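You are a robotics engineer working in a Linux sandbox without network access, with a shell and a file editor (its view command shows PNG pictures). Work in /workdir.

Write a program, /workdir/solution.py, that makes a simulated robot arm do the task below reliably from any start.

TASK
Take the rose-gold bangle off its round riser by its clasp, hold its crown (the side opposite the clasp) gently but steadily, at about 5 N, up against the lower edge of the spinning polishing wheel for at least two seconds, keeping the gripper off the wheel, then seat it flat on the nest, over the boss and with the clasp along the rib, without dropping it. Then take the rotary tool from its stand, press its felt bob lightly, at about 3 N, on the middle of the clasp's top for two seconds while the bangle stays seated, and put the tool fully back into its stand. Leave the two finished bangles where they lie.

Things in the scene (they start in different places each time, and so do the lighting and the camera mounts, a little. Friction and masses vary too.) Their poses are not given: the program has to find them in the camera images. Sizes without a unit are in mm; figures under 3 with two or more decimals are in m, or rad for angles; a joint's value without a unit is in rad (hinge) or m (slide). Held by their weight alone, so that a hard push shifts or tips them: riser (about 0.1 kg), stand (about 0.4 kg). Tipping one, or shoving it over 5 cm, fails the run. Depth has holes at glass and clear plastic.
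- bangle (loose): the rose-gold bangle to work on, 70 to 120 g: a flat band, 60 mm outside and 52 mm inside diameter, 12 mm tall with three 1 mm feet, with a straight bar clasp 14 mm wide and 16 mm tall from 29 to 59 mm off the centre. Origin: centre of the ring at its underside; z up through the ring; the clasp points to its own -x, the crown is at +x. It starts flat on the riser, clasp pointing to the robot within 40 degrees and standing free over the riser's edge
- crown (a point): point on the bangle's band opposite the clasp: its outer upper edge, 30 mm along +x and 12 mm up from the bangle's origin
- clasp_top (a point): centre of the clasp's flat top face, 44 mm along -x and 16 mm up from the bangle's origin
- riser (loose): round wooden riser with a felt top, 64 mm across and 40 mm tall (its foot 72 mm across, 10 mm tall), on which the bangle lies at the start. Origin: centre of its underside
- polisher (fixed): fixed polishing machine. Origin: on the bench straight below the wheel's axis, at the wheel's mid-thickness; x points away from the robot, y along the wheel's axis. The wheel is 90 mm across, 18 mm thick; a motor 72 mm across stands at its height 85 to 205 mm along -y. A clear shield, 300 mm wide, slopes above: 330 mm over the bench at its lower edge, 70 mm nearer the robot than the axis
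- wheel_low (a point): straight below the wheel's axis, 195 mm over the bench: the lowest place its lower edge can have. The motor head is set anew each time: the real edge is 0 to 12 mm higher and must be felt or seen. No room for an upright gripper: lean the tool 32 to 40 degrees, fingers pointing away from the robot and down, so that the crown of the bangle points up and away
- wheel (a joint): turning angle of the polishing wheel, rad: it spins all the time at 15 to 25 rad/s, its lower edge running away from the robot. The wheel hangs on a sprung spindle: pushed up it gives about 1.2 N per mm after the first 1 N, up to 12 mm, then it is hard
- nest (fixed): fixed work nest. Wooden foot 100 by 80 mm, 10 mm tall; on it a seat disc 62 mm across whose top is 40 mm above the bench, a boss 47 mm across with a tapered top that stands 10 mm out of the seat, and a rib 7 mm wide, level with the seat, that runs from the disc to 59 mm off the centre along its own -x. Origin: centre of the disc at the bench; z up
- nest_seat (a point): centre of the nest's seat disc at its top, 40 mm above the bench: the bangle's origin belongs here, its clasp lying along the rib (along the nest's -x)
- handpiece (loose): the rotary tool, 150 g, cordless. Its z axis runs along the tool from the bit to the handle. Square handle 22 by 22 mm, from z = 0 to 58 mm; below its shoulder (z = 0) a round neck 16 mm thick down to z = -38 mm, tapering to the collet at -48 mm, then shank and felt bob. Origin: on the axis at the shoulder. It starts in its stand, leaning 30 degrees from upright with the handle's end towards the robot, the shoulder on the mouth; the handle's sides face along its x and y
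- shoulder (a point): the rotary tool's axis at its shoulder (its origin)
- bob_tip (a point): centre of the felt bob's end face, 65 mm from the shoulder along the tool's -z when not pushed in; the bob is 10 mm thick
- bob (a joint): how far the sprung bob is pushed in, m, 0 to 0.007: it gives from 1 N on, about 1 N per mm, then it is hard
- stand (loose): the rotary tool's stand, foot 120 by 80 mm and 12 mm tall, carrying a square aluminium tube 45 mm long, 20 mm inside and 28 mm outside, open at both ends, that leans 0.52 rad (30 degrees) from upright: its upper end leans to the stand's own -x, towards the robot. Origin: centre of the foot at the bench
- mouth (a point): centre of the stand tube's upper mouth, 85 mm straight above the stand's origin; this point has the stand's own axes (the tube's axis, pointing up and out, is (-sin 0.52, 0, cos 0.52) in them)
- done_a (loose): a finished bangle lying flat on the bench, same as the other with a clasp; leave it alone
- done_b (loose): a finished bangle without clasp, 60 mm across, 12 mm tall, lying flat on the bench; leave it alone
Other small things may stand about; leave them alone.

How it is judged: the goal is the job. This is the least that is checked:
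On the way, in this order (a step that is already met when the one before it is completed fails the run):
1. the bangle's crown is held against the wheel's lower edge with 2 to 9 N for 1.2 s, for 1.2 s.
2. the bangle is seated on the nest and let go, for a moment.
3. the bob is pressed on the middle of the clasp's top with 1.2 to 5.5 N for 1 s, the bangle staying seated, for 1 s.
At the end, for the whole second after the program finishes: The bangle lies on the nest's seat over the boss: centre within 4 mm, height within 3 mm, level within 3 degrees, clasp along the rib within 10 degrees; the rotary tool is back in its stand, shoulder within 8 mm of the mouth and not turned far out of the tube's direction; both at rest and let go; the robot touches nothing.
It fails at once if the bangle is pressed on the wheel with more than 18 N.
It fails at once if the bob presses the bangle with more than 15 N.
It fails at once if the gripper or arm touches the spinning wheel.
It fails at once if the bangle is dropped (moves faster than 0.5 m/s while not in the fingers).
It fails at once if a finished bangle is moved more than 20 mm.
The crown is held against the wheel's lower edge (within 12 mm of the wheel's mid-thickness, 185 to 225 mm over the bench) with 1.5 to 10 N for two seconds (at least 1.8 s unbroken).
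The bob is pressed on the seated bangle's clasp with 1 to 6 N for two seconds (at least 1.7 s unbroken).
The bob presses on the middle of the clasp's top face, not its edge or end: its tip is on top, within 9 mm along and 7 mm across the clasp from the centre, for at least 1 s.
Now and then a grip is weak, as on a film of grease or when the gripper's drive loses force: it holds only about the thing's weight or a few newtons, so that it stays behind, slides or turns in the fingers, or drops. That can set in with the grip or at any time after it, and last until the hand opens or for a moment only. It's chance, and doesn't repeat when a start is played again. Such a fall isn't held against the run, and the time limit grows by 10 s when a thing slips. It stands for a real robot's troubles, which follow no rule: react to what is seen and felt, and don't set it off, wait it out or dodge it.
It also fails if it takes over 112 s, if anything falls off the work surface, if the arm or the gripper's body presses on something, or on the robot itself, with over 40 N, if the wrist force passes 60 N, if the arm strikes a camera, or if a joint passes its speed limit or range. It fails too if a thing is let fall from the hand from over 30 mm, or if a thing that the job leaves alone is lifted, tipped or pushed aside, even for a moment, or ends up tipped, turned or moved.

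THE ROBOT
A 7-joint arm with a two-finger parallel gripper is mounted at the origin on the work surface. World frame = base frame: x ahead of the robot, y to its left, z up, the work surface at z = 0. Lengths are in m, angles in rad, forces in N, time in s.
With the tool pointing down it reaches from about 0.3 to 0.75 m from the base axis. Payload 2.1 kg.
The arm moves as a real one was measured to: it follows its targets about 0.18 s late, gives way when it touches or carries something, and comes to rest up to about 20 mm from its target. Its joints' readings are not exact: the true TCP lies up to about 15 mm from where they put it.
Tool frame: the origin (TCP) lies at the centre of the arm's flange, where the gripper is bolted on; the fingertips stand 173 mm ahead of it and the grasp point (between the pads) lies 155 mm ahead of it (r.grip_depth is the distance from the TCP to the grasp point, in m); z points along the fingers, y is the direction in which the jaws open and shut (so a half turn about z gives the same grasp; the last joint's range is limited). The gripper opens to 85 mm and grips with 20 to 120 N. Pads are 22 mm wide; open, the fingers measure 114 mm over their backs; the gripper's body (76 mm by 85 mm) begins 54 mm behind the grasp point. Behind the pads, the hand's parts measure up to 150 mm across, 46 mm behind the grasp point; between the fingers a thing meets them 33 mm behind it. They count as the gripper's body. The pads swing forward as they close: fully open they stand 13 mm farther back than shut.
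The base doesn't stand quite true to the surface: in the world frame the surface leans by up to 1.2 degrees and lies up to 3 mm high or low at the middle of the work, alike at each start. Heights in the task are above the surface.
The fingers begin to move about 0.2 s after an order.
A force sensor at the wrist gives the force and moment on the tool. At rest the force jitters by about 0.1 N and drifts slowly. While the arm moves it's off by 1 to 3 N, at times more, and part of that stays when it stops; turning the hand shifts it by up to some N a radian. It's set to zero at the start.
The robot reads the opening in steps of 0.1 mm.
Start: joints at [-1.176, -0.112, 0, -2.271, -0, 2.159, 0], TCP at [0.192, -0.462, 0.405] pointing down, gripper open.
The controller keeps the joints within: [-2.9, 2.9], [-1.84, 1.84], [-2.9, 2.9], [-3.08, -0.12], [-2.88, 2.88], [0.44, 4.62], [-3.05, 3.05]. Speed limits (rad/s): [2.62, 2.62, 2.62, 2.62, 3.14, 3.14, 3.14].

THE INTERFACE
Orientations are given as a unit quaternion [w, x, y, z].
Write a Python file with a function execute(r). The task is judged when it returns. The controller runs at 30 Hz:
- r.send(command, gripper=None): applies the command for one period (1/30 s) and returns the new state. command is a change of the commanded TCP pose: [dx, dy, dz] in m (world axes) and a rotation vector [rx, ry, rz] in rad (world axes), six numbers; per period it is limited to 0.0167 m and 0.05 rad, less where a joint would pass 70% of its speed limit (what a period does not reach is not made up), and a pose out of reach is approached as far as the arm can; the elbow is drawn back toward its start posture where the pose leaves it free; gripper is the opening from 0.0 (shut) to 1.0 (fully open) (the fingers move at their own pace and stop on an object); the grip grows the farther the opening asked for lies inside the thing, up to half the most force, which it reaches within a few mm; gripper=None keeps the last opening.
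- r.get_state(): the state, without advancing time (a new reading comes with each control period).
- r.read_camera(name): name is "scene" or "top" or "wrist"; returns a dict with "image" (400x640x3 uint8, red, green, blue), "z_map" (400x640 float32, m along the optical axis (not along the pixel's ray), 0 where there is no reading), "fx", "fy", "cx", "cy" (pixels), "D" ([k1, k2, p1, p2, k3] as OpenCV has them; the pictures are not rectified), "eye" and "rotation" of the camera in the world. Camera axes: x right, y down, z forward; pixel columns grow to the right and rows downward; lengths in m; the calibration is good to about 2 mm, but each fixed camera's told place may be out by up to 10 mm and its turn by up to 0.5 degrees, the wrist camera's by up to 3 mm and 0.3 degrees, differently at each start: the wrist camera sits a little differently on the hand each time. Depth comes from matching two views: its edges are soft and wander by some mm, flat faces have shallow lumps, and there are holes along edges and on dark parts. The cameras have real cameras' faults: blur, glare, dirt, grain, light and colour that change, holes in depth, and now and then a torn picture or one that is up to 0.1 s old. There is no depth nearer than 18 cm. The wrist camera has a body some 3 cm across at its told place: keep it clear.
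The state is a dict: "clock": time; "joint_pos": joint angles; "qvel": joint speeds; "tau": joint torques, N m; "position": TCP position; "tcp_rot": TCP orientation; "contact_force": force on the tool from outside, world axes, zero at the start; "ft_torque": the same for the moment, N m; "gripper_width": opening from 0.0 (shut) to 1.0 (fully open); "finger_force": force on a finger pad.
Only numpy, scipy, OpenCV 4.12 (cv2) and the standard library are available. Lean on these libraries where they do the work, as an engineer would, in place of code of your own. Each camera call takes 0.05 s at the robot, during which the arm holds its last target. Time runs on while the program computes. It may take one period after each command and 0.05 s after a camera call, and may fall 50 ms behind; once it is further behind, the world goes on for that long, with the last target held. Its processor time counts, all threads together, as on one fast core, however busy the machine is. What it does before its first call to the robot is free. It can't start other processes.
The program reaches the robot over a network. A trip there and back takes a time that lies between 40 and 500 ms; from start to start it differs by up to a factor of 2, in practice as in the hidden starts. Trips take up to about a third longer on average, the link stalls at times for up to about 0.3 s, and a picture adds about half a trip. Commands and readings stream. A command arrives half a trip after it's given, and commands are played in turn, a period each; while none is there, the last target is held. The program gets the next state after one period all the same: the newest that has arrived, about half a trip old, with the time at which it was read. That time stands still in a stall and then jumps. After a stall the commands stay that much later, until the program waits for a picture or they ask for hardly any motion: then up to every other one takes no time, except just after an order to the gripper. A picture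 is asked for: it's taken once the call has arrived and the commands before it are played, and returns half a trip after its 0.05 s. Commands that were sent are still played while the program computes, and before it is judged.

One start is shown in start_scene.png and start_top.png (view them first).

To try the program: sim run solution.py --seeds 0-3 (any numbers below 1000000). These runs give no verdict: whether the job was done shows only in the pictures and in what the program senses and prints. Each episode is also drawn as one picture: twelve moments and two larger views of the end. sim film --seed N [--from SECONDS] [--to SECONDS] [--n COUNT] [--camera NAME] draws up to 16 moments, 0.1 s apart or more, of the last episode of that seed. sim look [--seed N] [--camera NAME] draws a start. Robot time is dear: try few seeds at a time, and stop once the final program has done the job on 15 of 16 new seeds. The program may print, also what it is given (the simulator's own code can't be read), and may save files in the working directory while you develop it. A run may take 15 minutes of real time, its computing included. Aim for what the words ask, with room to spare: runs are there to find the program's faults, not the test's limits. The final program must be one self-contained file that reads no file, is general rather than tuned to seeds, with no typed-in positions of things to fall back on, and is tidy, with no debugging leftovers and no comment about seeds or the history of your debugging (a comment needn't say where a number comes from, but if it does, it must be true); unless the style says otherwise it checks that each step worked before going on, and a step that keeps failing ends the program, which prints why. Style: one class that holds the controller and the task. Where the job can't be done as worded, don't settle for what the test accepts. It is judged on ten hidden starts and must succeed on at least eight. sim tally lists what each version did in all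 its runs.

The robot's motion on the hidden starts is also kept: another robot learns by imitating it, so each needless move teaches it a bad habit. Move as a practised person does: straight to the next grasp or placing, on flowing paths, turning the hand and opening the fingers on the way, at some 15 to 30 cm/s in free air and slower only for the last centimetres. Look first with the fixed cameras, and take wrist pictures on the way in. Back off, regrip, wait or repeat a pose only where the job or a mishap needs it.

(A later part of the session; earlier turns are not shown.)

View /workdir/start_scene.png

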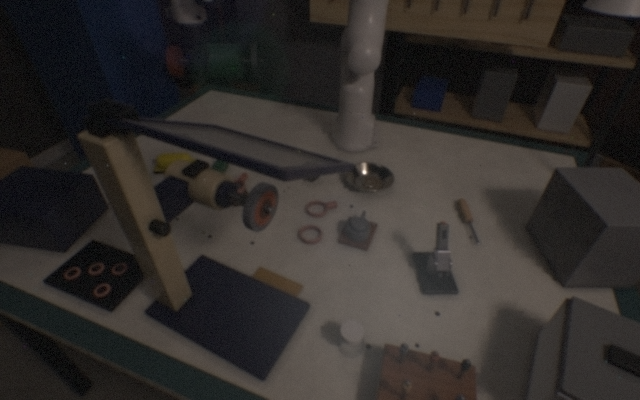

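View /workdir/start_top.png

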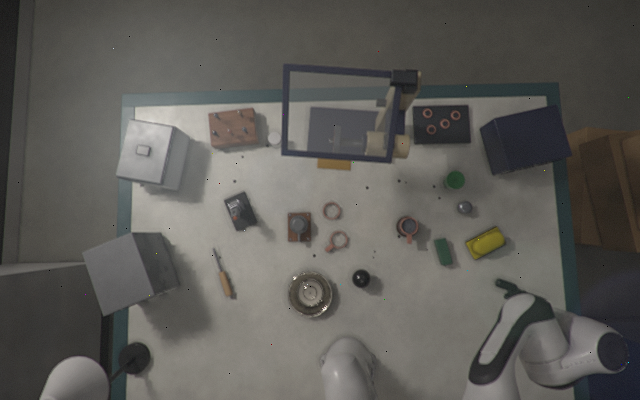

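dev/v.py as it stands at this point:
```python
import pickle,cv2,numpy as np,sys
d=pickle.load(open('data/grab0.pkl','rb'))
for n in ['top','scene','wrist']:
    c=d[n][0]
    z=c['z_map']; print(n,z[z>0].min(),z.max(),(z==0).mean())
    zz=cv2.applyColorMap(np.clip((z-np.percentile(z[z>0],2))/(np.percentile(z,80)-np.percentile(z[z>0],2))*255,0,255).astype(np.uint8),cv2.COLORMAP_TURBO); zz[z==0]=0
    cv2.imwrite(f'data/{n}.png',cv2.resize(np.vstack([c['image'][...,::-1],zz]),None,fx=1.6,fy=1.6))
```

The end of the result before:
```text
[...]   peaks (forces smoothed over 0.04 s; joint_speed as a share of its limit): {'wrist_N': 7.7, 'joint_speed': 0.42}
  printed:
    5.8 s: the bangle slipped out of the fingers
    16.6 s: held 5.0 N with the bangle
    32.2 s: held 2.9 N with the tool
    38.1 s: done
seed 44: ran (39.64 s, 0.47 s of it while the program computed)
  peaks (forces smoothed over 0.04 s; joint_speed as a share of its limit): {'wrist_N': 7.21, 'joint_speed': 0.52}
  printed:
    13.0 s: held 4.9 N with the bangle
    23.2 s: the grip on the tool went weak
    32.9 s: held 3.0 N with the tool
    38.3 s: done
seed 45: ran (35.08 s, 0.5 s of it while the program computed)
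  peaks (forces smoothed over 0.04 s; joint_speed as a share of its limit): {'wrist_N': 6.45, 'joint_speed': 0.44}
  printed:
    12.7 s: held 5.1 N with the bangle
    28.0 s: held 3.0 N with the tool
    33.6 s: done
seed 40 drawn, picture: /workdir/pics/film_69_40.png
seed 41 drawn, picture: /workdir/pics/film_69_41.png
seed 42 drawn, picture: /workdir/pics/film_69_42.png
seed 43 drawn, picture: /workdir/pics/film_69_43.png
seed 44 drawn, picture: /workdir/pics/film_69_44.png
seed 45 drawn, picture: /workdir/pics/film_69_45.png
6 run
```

```bash
cd /workdir && sim run solution.py --seeds 46-50
```

```text
seed 46: ran (36.89 s, 0.62 s of it while the program computed)
  peaks (forces smoothed over 0.04 s; joint_speed as a share of its limit): {'wrist_N': 6.43, 'joint_speed': 0.38}
  printed:
    13.8 s: held 4.8 N with the bangle
    29.6 s: held 3.1 N with the tool
    35.5 s: done
seed 47: ran (36.83 s, 0.63 s of it while the program computed)
  peaks (forces smoothed over 0.04 s; joint_speed as a share of its limit): {'wrist_N': 6.26, 'joint_speed': 0.43}
  printed:
    13.6 s: held 4.9 N with the bangle
    29.3 s: held 3.2 N with the tool
    35.4 s: done
seed 48: ran (36.68 s, 0.57 s of it while the program computed)
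  peaks (forces smoothed over 0.04 s; joint_speed as a share of its limit): {'wrist_N': 9.23, 'joint_speed': 0.5}
  printed:
    13.8 s: held 4.8 N with the bangle
    29.3 s: held 3.0 N with the tool
    35.3 s: done
seed 49: ran (38.54 s, 0.47 s of it while the program computed)
  peaks (forces smoothed over 0.04 s; joint_speed as a share of its limit): {'wrist_N': 7.3, 'joint_speed': 0.48}
  printed:
    13.8 s: held 4.9 N with the bangle
    30.5 s: held 3.2 N with the tool
    37.1 s: done
seed 50: ran (42.17 s, 0.64 s of it while the program computed)
  peaks (forces smoothed over 0.04 s; joint_speed as a share of its limit): {'wrist_N': 8.26, 'joint_speed': 0.42}
  printed:
    8.0 s: the grip on the bangle went weak
    19.0 s: held 5.0 N with the bangle
    34.6 s: held 2.9 N with the tool
    40.7 s: done
seed 46 drawn, picture: /workdir/pics/film_74_46.png
seed 47 drawn, picture: /workdir/pics/film_74_47.png
seed 48 drawn, picture: /workdir/pics/film_74_48.png
seed 49 drawn, picture: /workdir/pics/film_74_49.png
seed 50 drawn, picture: /workdir/pics/film_74_50.png
5 run
```

```bash
cd /workdir && python - <<'E'
import cv2,glob,numpy as np
W=[];T=[]
for s in range(35,51):
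    im=cv2.imread(sorted(glob.glob(f'pics/film_*_{s}.png'))[-1])
    w=im[675:1125,:600]; t=cv2.resize(im[860:1000,790:1030],(480,280),interpolation=cv2.INTER_CUBIC)
    w=cv2.resize(w,(480,360))
    for a in(w,t): a[:]=255*(a/np.percentile(a,99.5)).clip(0,1)**.8; cv2.putText(a,str(s),(430,25),0,.8,(0,0,255),2)
    W.append(w);T.append(t)
for n,A in(('a',W),('b',T)): cv2.imwrite(f'data/{n}.png',np.vstack([np.hstack(A[i:i+4]) for i in range(0,16,4)]))
E
sim tally | tail -12; grep -n -i "seed\|debug\|todo" solution.py
```

View /workdir/data/a.png

View /workdir/data/b.png

```text
version 12, dev/tapped.py: 1 runs, on seeds 13; peak wrist force 11 N, highest fall 1 mm, largest shift of a thing to be left alone 0 mm
version 13, dev/tapped.py: 1 runs, on seeds 14; peak wrist force 11 N, highest fall 0 mm, largest shift of a thing to be left alone 0 mm
version 14, dev/tapped.py: 1 runs, on seeds 14; peak wrist force 9 N, highest fall 0 mm, largest shift of a thing to be left alone 18 mm
version 15, dev/tapped.py: 1 runs, on seeds 14; peak wrist force 8 N, highest fall 16 mm, largest shift of a thing to be left alone 0 mm
version 16, dev/tapped.py: 1 runs, on seeds 14; peak wrist force 88 N, highest fall 0 mm, largest shift of a thing to be left alone 42 mm
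version 17, dev/tapped.py: 1 runs, on seeds 14; peak wrist force 9 N, highest fall 0 mm, largest shift of a thing to be left alone 0 mm
version 18, solution.py: 8 runs, on seeds 27-34; peak wrist force 10 N, highest fall 0 mm, largest shift of a thing to be left alone 0 mm
version 19, dev/tapped.py: 2 runs, on seeds 27-28; peak wrist force 3 N, highest fall 0 mm, largest shift of a thing to be left alone 0 mm
version 20, dev/tapped.py: 1 runs, on seeds 31; peak wrist force 8 N, highest fall 0 mm, largest shift of a thing to be left alone 0 mm
version 21, dev/tapped.py: 1 runs, on seeds 31; peak wrist force 9 N, highest fall 70 mm, largest shift of a thing to be left alone 0 mm
version 22, dev/tapped.py: 1 runs, on seeds 13; peak wrist force 6 N, highest fall 0 mm, largest shift of a thing to be left alone 0 mm
version 23, solution.py as it stands: 16 runs, on seeds 35-50; peak wrist force 11 N, highest fall 1 mm, largest shift of a thing to be left alone 3 mm
```

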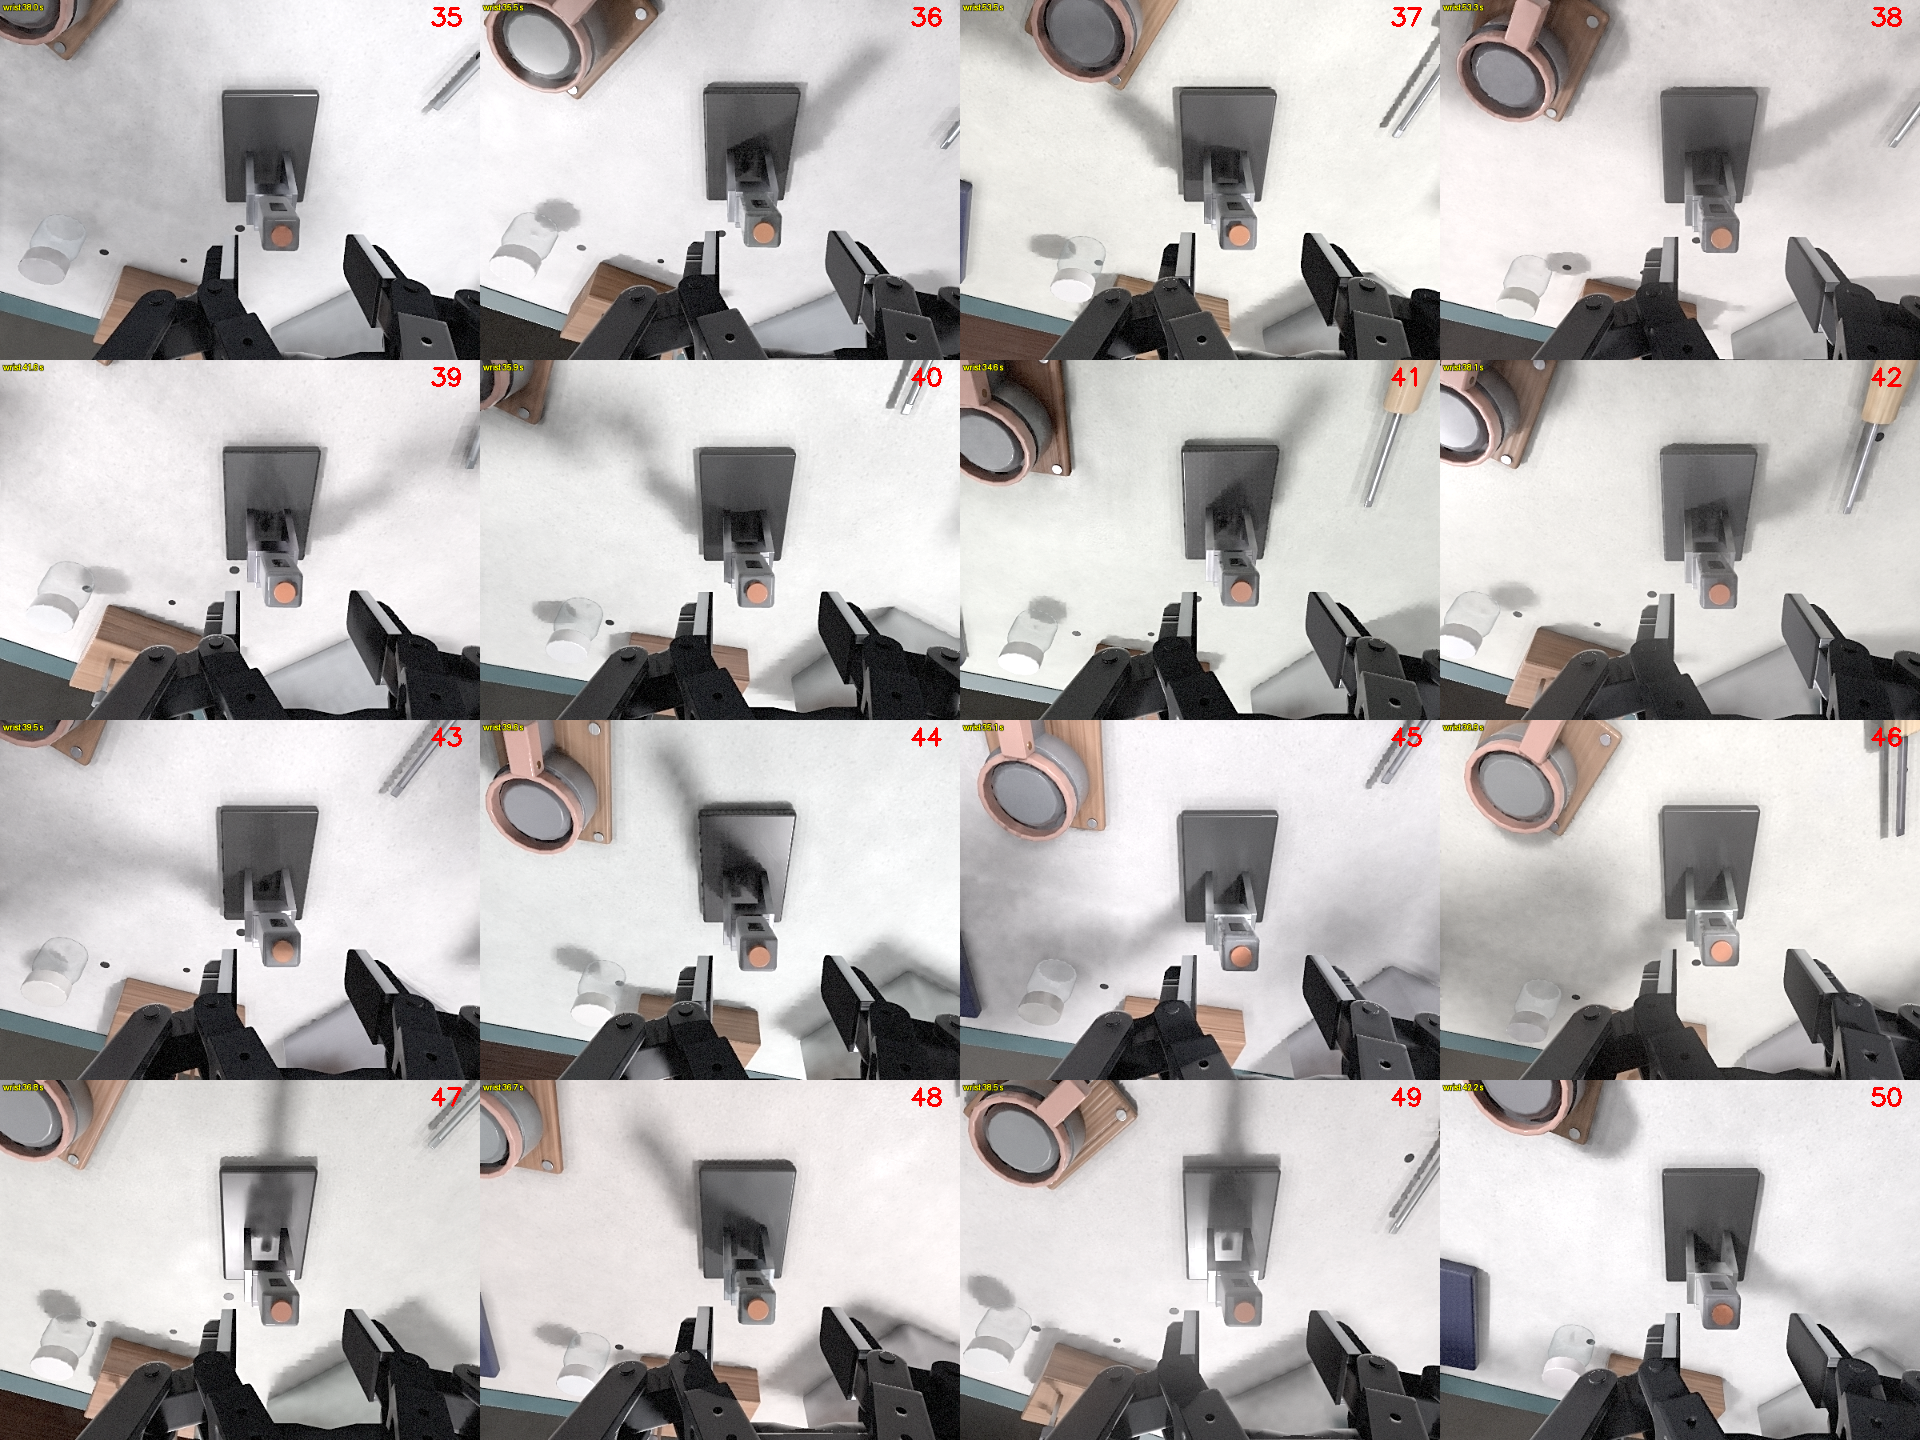

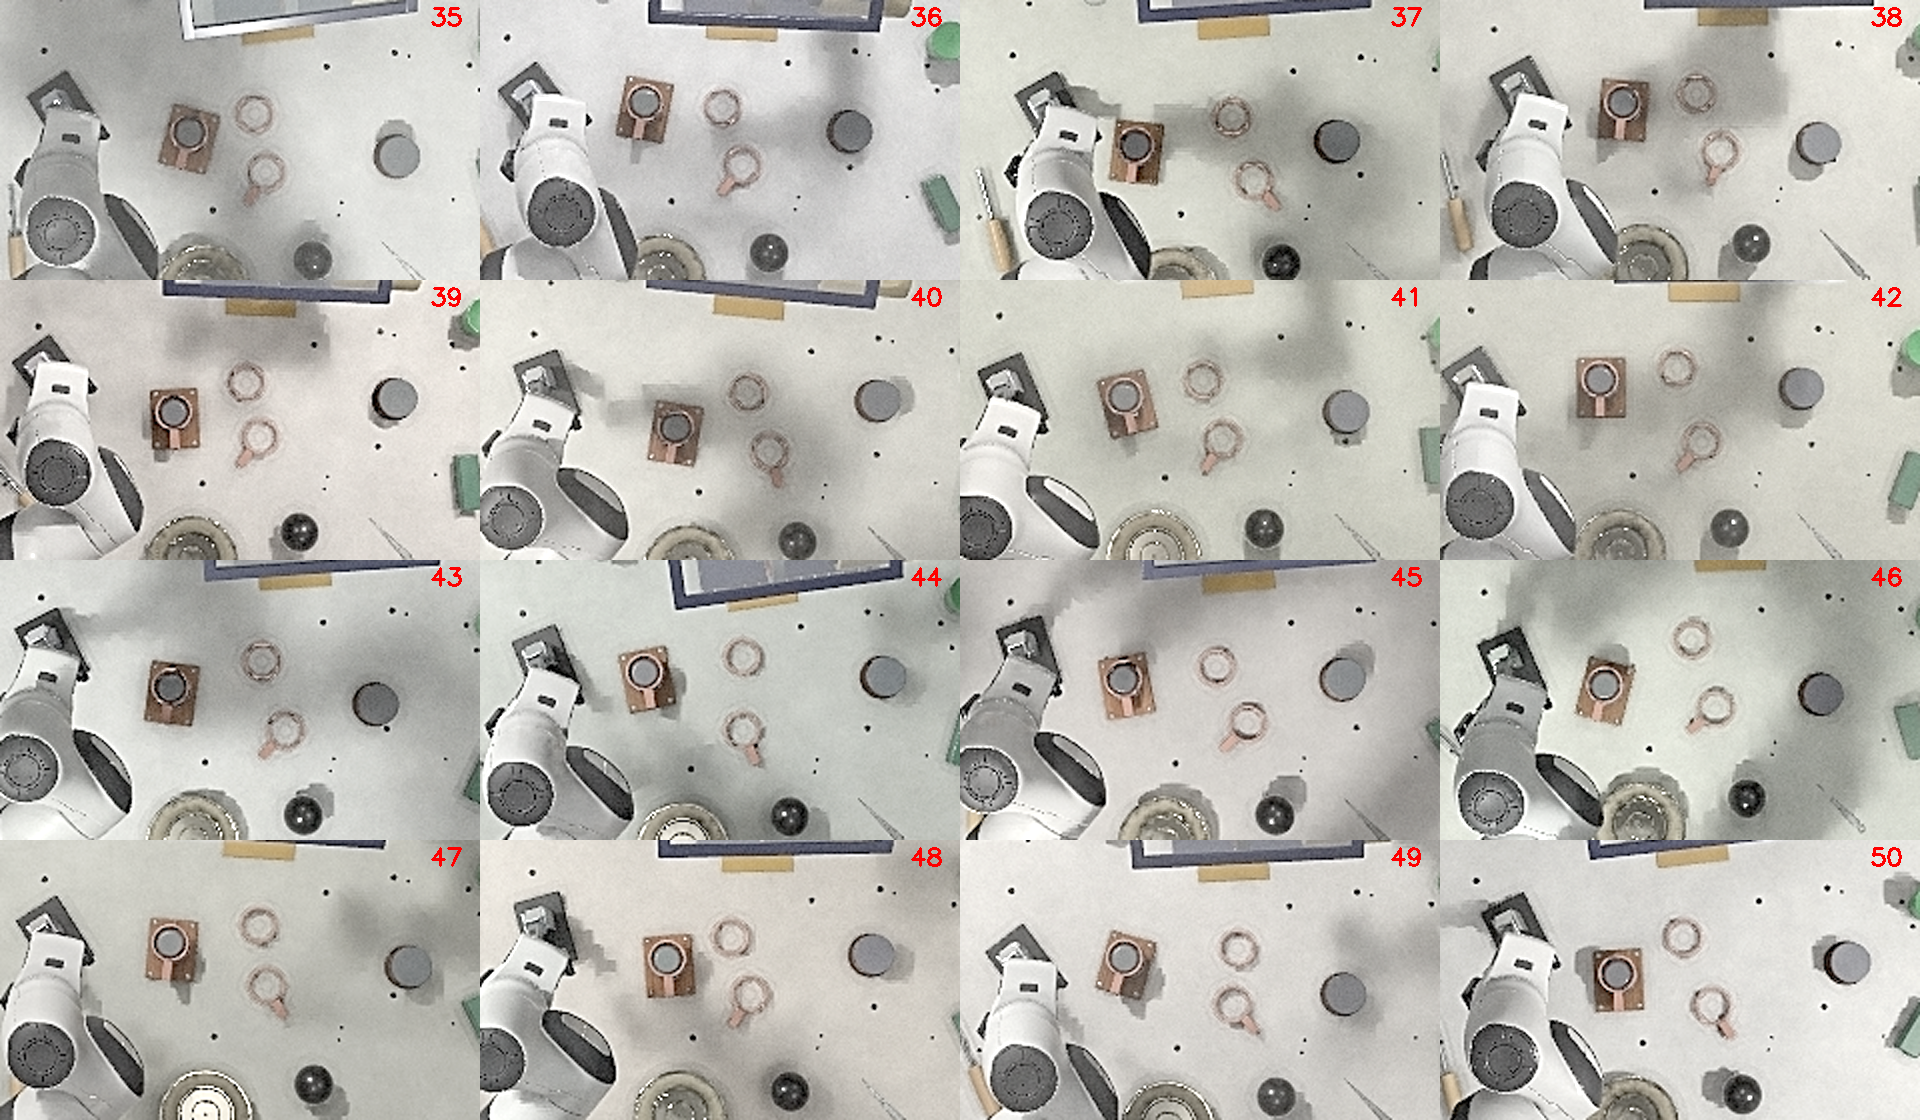

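```bash
cd /workdir && sim film --seed 37 --from 14.5 --to 23 --n 16 --camera wrist; sim film --seed 38 --from 14 --to 23 --n 16 --camera wrist; sim tally --help 2>&1 | head
```

View /workdir/pics/part_15_37.png

View /workdir/pics/part_16_38.png

```text
picture: /workdir/pics/part_15_37.png
picture: /workdir/pics/part_16_38.png
usage: sim tally [-h] [program]

positional arguments:
  program

options:
  -h, --help  show this help message and exit
```

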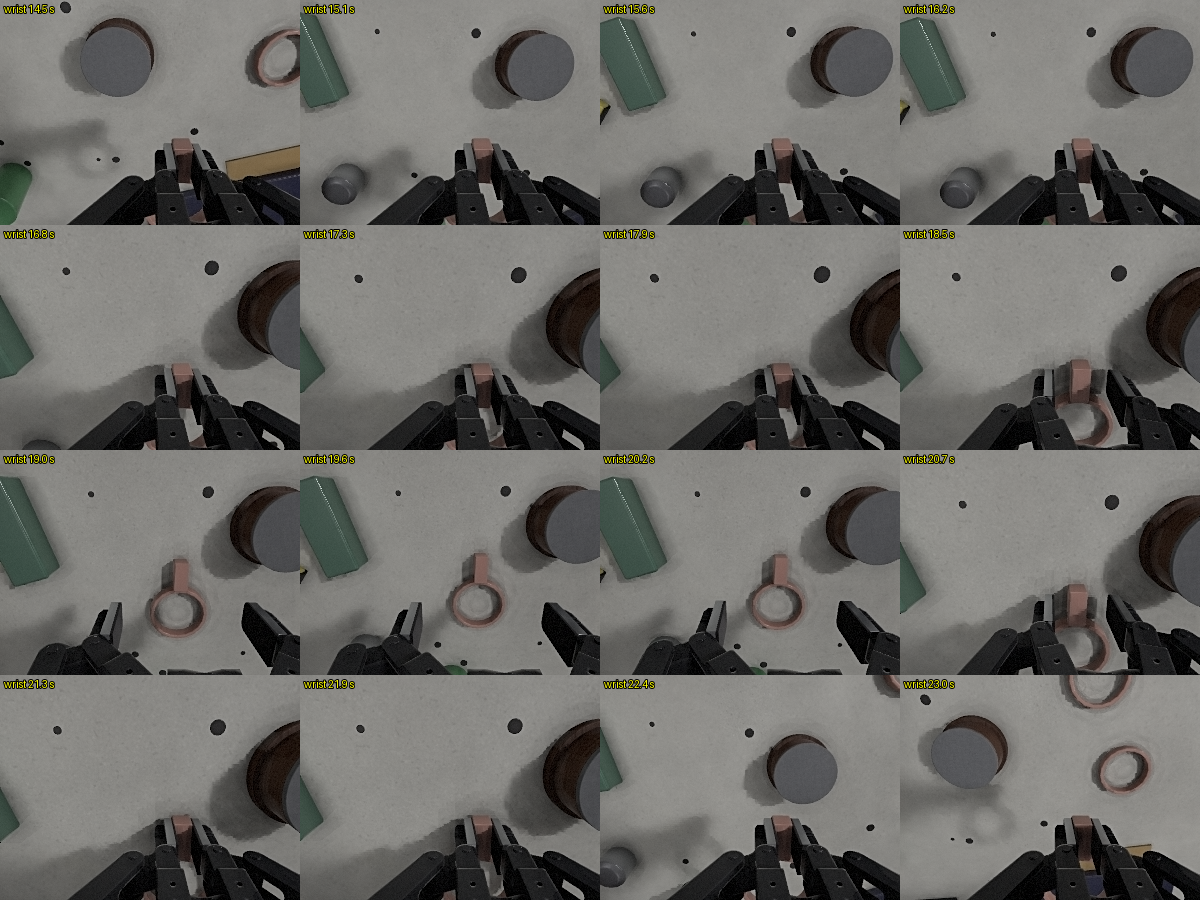

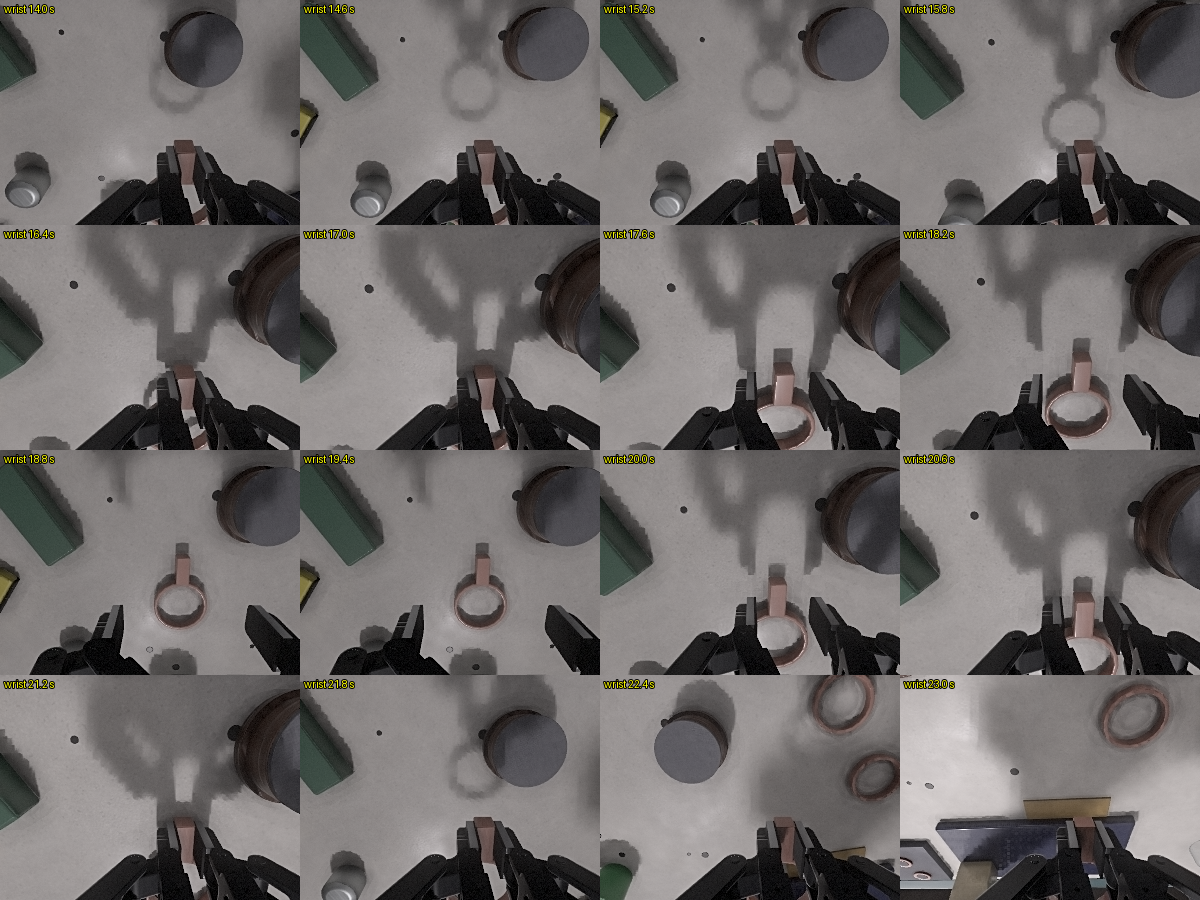

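```bash
cd /workdir && for s in 37 38 43 50; do sim film --seed $s --n 2 --camera top; sim film --seed $s --n 2 --camera scene; done; python -c "
import cv2,glob
for f in sorted(glob.glob('pics/part_*_37.png')): print(f,cv2.imread(f).shape)"
```

```text
picture: /workdir/pics/part_17_37.png
picture: /workdir/pics/part_18_37.png
picture: /workdir/pics/part_19_38.png
picture: /workdir/pics/part_20_38.png
picture: /workdir/pics/part_21_43.png
picture: /workdir/pics/part_22_43.png
picture: /workdir/pics/part_23_50.png
picture: /workdir/pics/part_24_50.png
pics/part_13_37.png (900, 1200, 3)
pics/part_15_37.png (900, 1200, 3)
pics/part_17_37.png (450, 1200, 3)
pics/part_18_37.png (450, 1200, 3)
```

```bash
cd /workdir && python - <<'E'
import cv2,numpy as np
rows=[]
for a,b in((17,18),(19,20),(21,22),(23,24)):
    r=[]
    for k in(a,b):
        import glob
        im=cv2.imread(glob.glob(f'pics/part_{k}_*.png')[0]).astype(np.float32);A,B=im[:,:600],im[:,600:]
        A,B=(cv2.GaussianBlur(x/np.median(x),(0,0),.7) for x in(A,B))
        d=np.clip(128+300*(B-A),0,255).astype(np.uint8)
        r.append(cv2.resize(d[130:350,180:520] if k==a else d[100:320,0:340],None,fx=2.6,fy=2.2,interpolation=cv2.INTER_CUBIC))
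    rows.append(np.hstack(r))
cv2.imwrite('data/a.png',np.vstack(rows))
E
```

View /workdir/data/a.png

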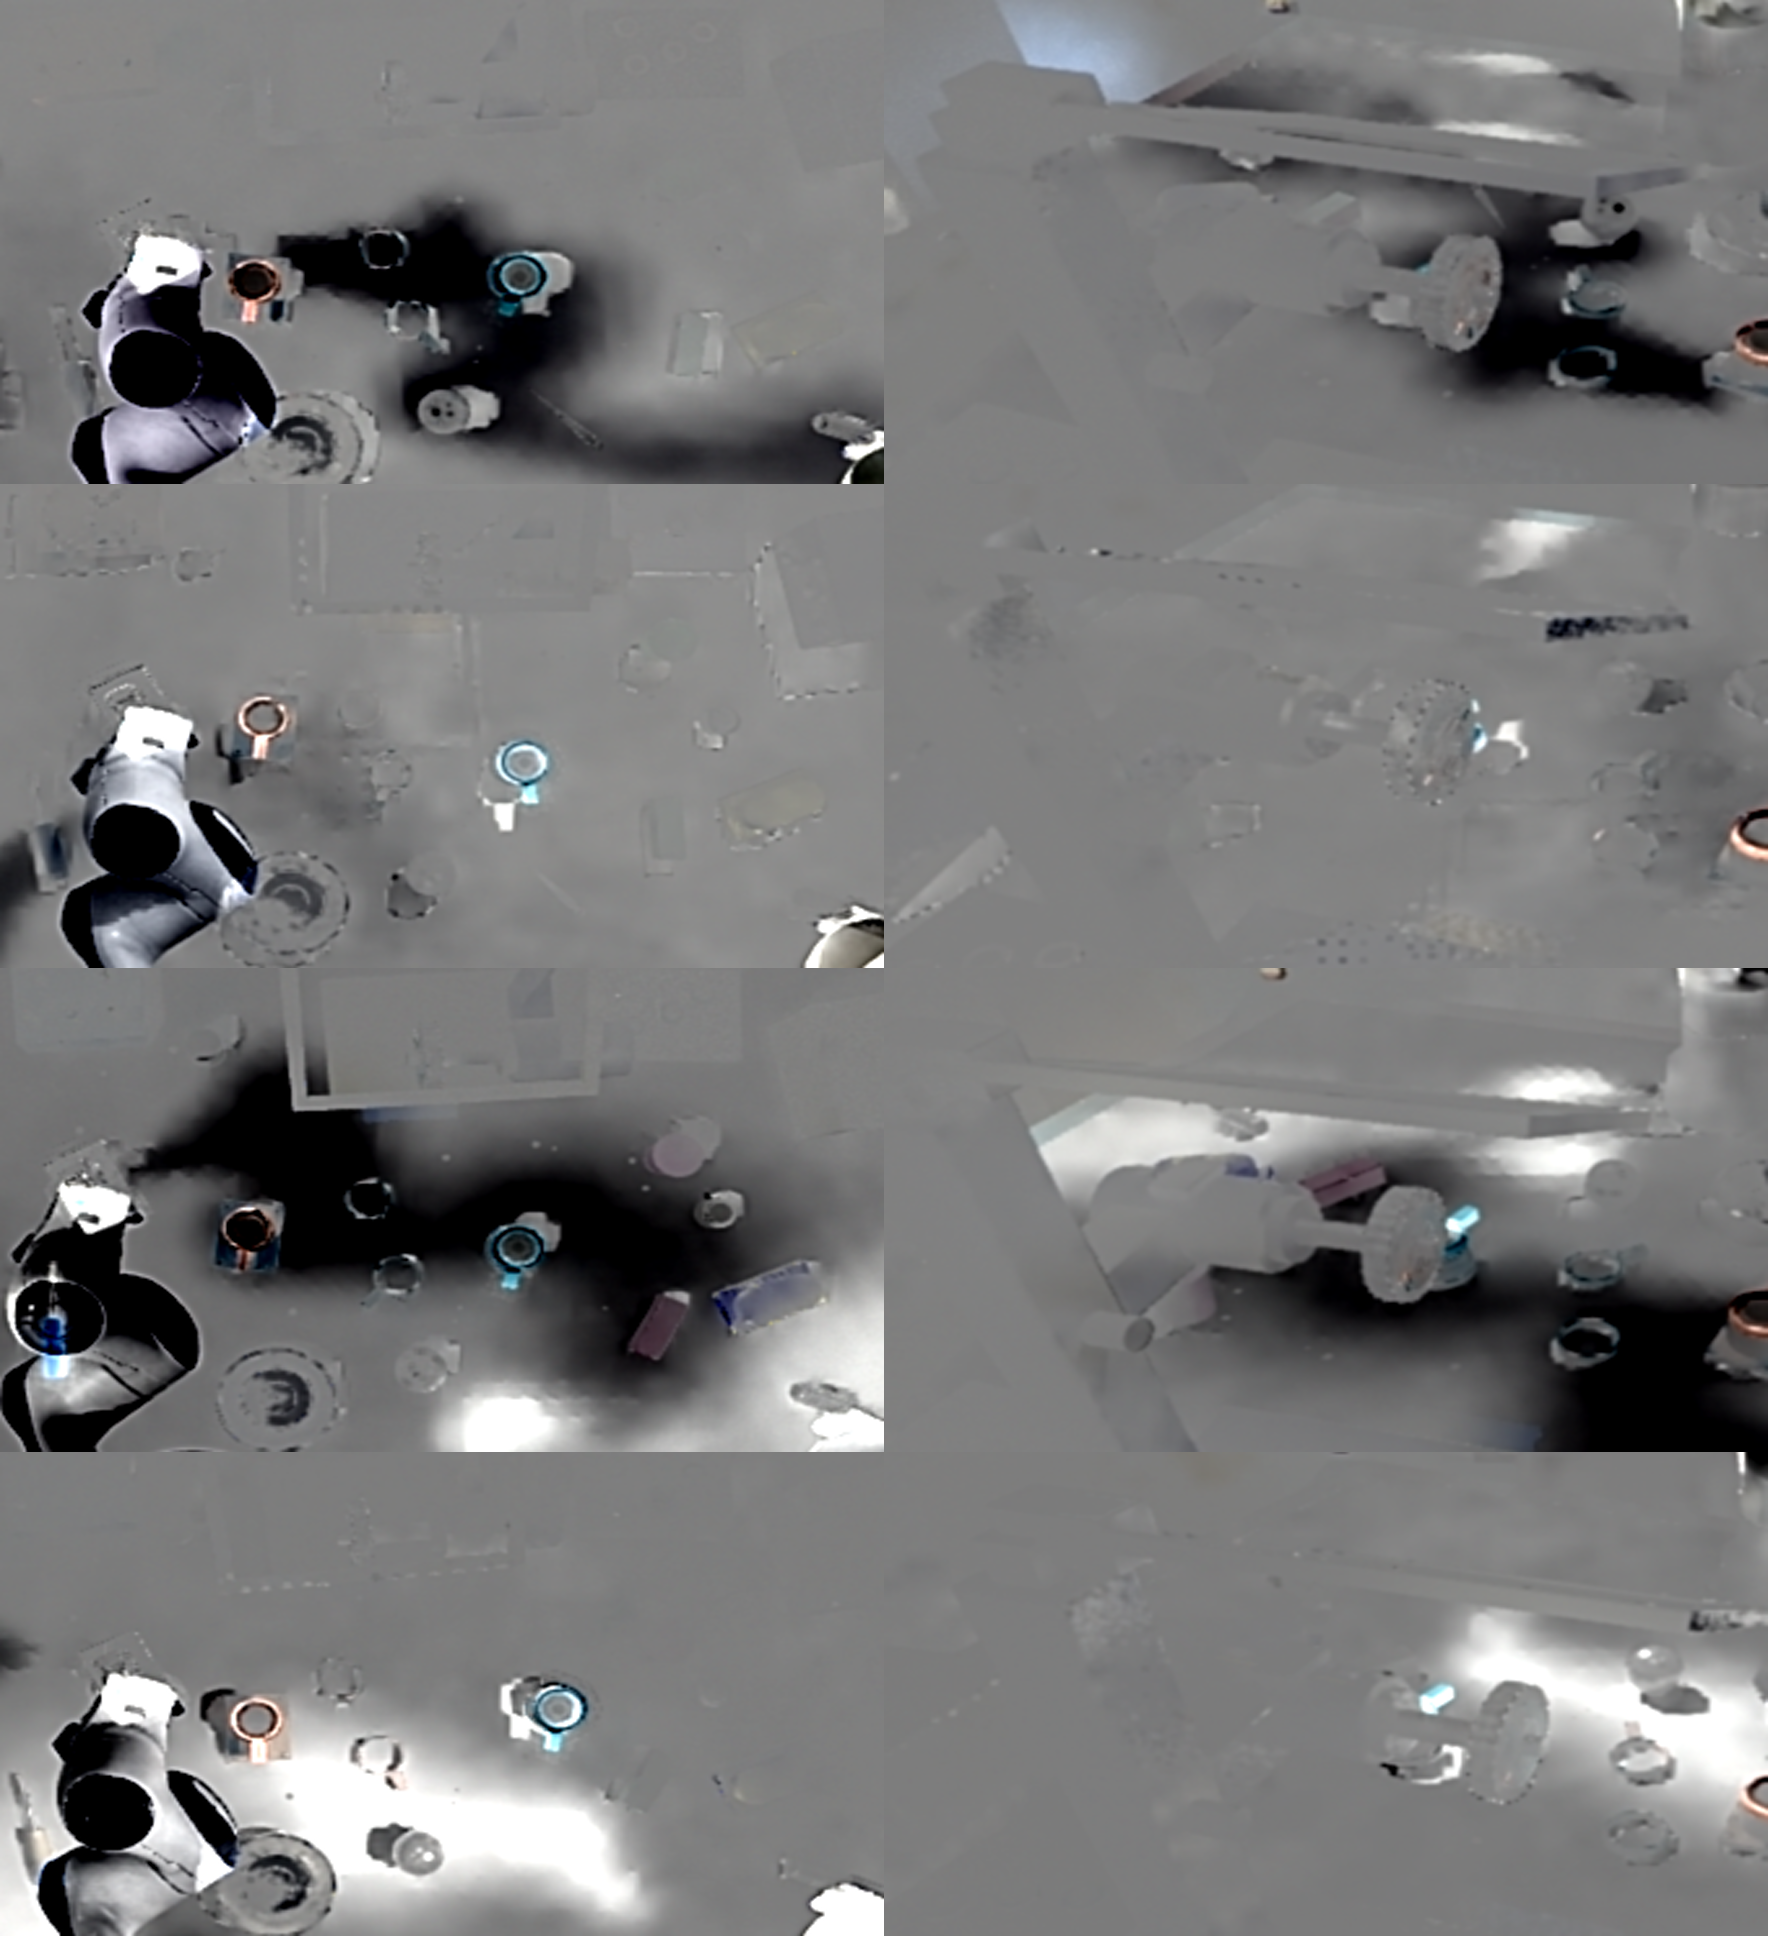

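```bash
cd /workdir && sim film --seed 50 --from 6 --to 9 --n 16 --camera wrist; for s in 35 36 39 40 41 42 44 45 46 47 48 49; do sim film --seed $s --n 2 --camera top >/dev/null; done; python - <<'E'
import cv2,numpy as np,glob,re
rows=[]
for s in range(35,51):
    fs=[f for f in glob.glob(f'pics/part_*_{s}.png') if cv2.imread(f).shape[0]==450]
    f=min(fs,key=lambda f:int(f.split('_')[1]))
    im=cv2.imread(f,0).astype(np.float32);A,B=(np.log(cv2.GaussianBlur(x,(0,0),.7)+10) for x in(im[:,:600],im[:,600:]))
    d=B-A;d-=cv2.medianBlur(d,5)
    r=cv2.resize(np.clip(128+700*d,0,255).astype(np.uint8)[150:340,200:500],None,fx=1.6,fy=1.6);cv2.putText(r,str(s),(5,25),0,.8,255,2);rows.append(r)
cv2.imwrite('data/a.png',np.vstack([np.hstack(rows[i:i+4]) for i in range(0,16,4)]))
E
ls -t pics | tail -0; ls pics/part_25_*
```

View /workdir/pics/part_25_50.png

View /workdir/data/a.png

```text
picture: /workdir/pics/part_25_50.png
pics/part_25_50.png
```

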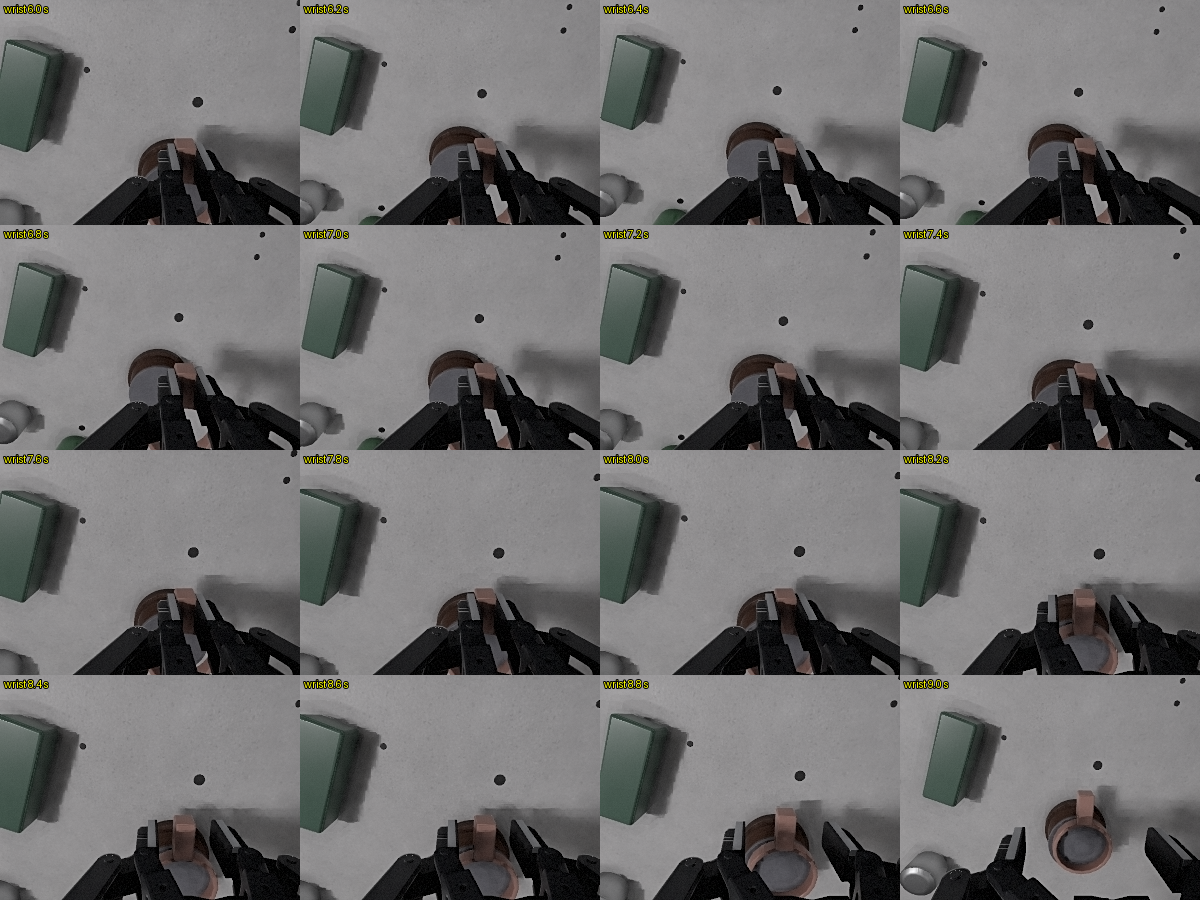

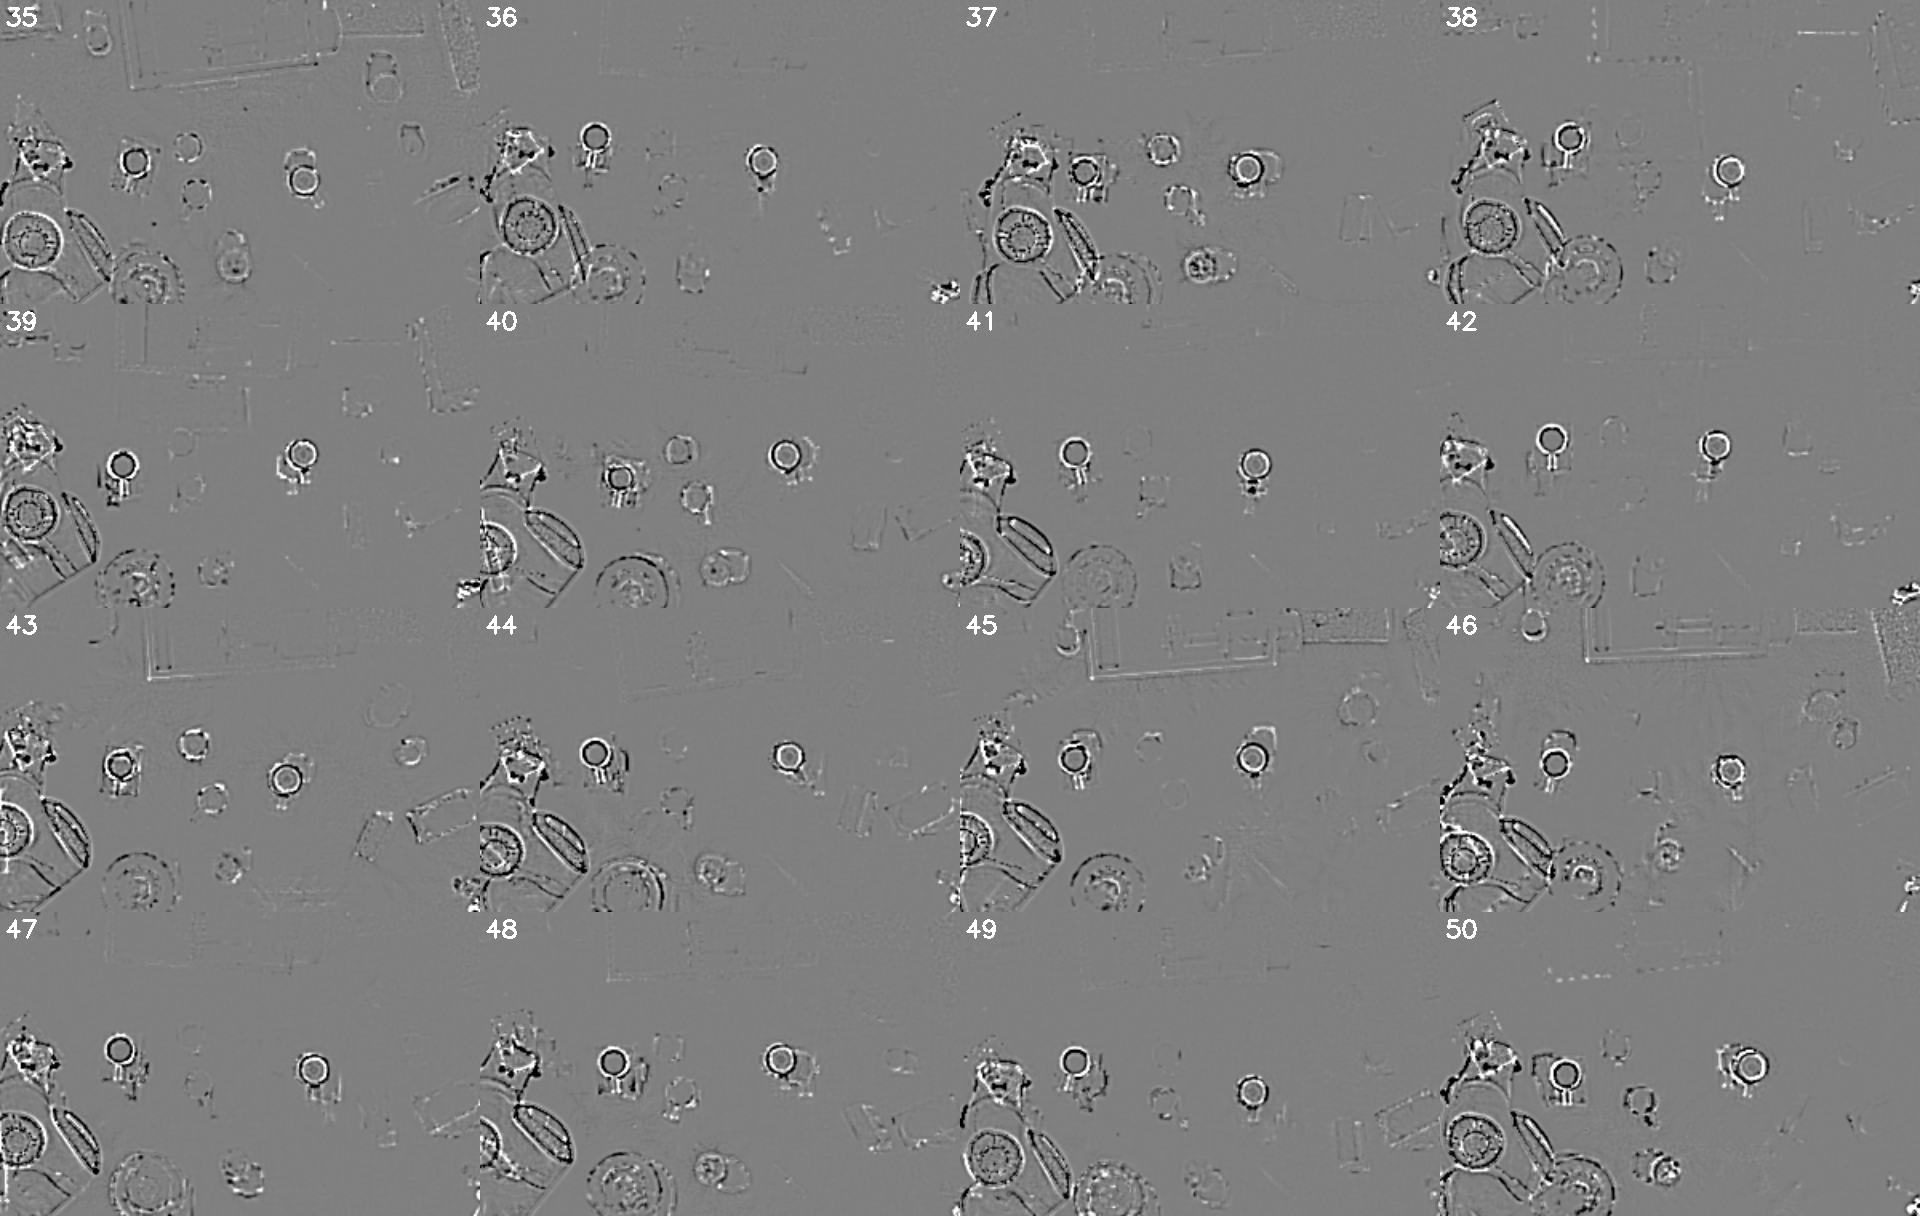

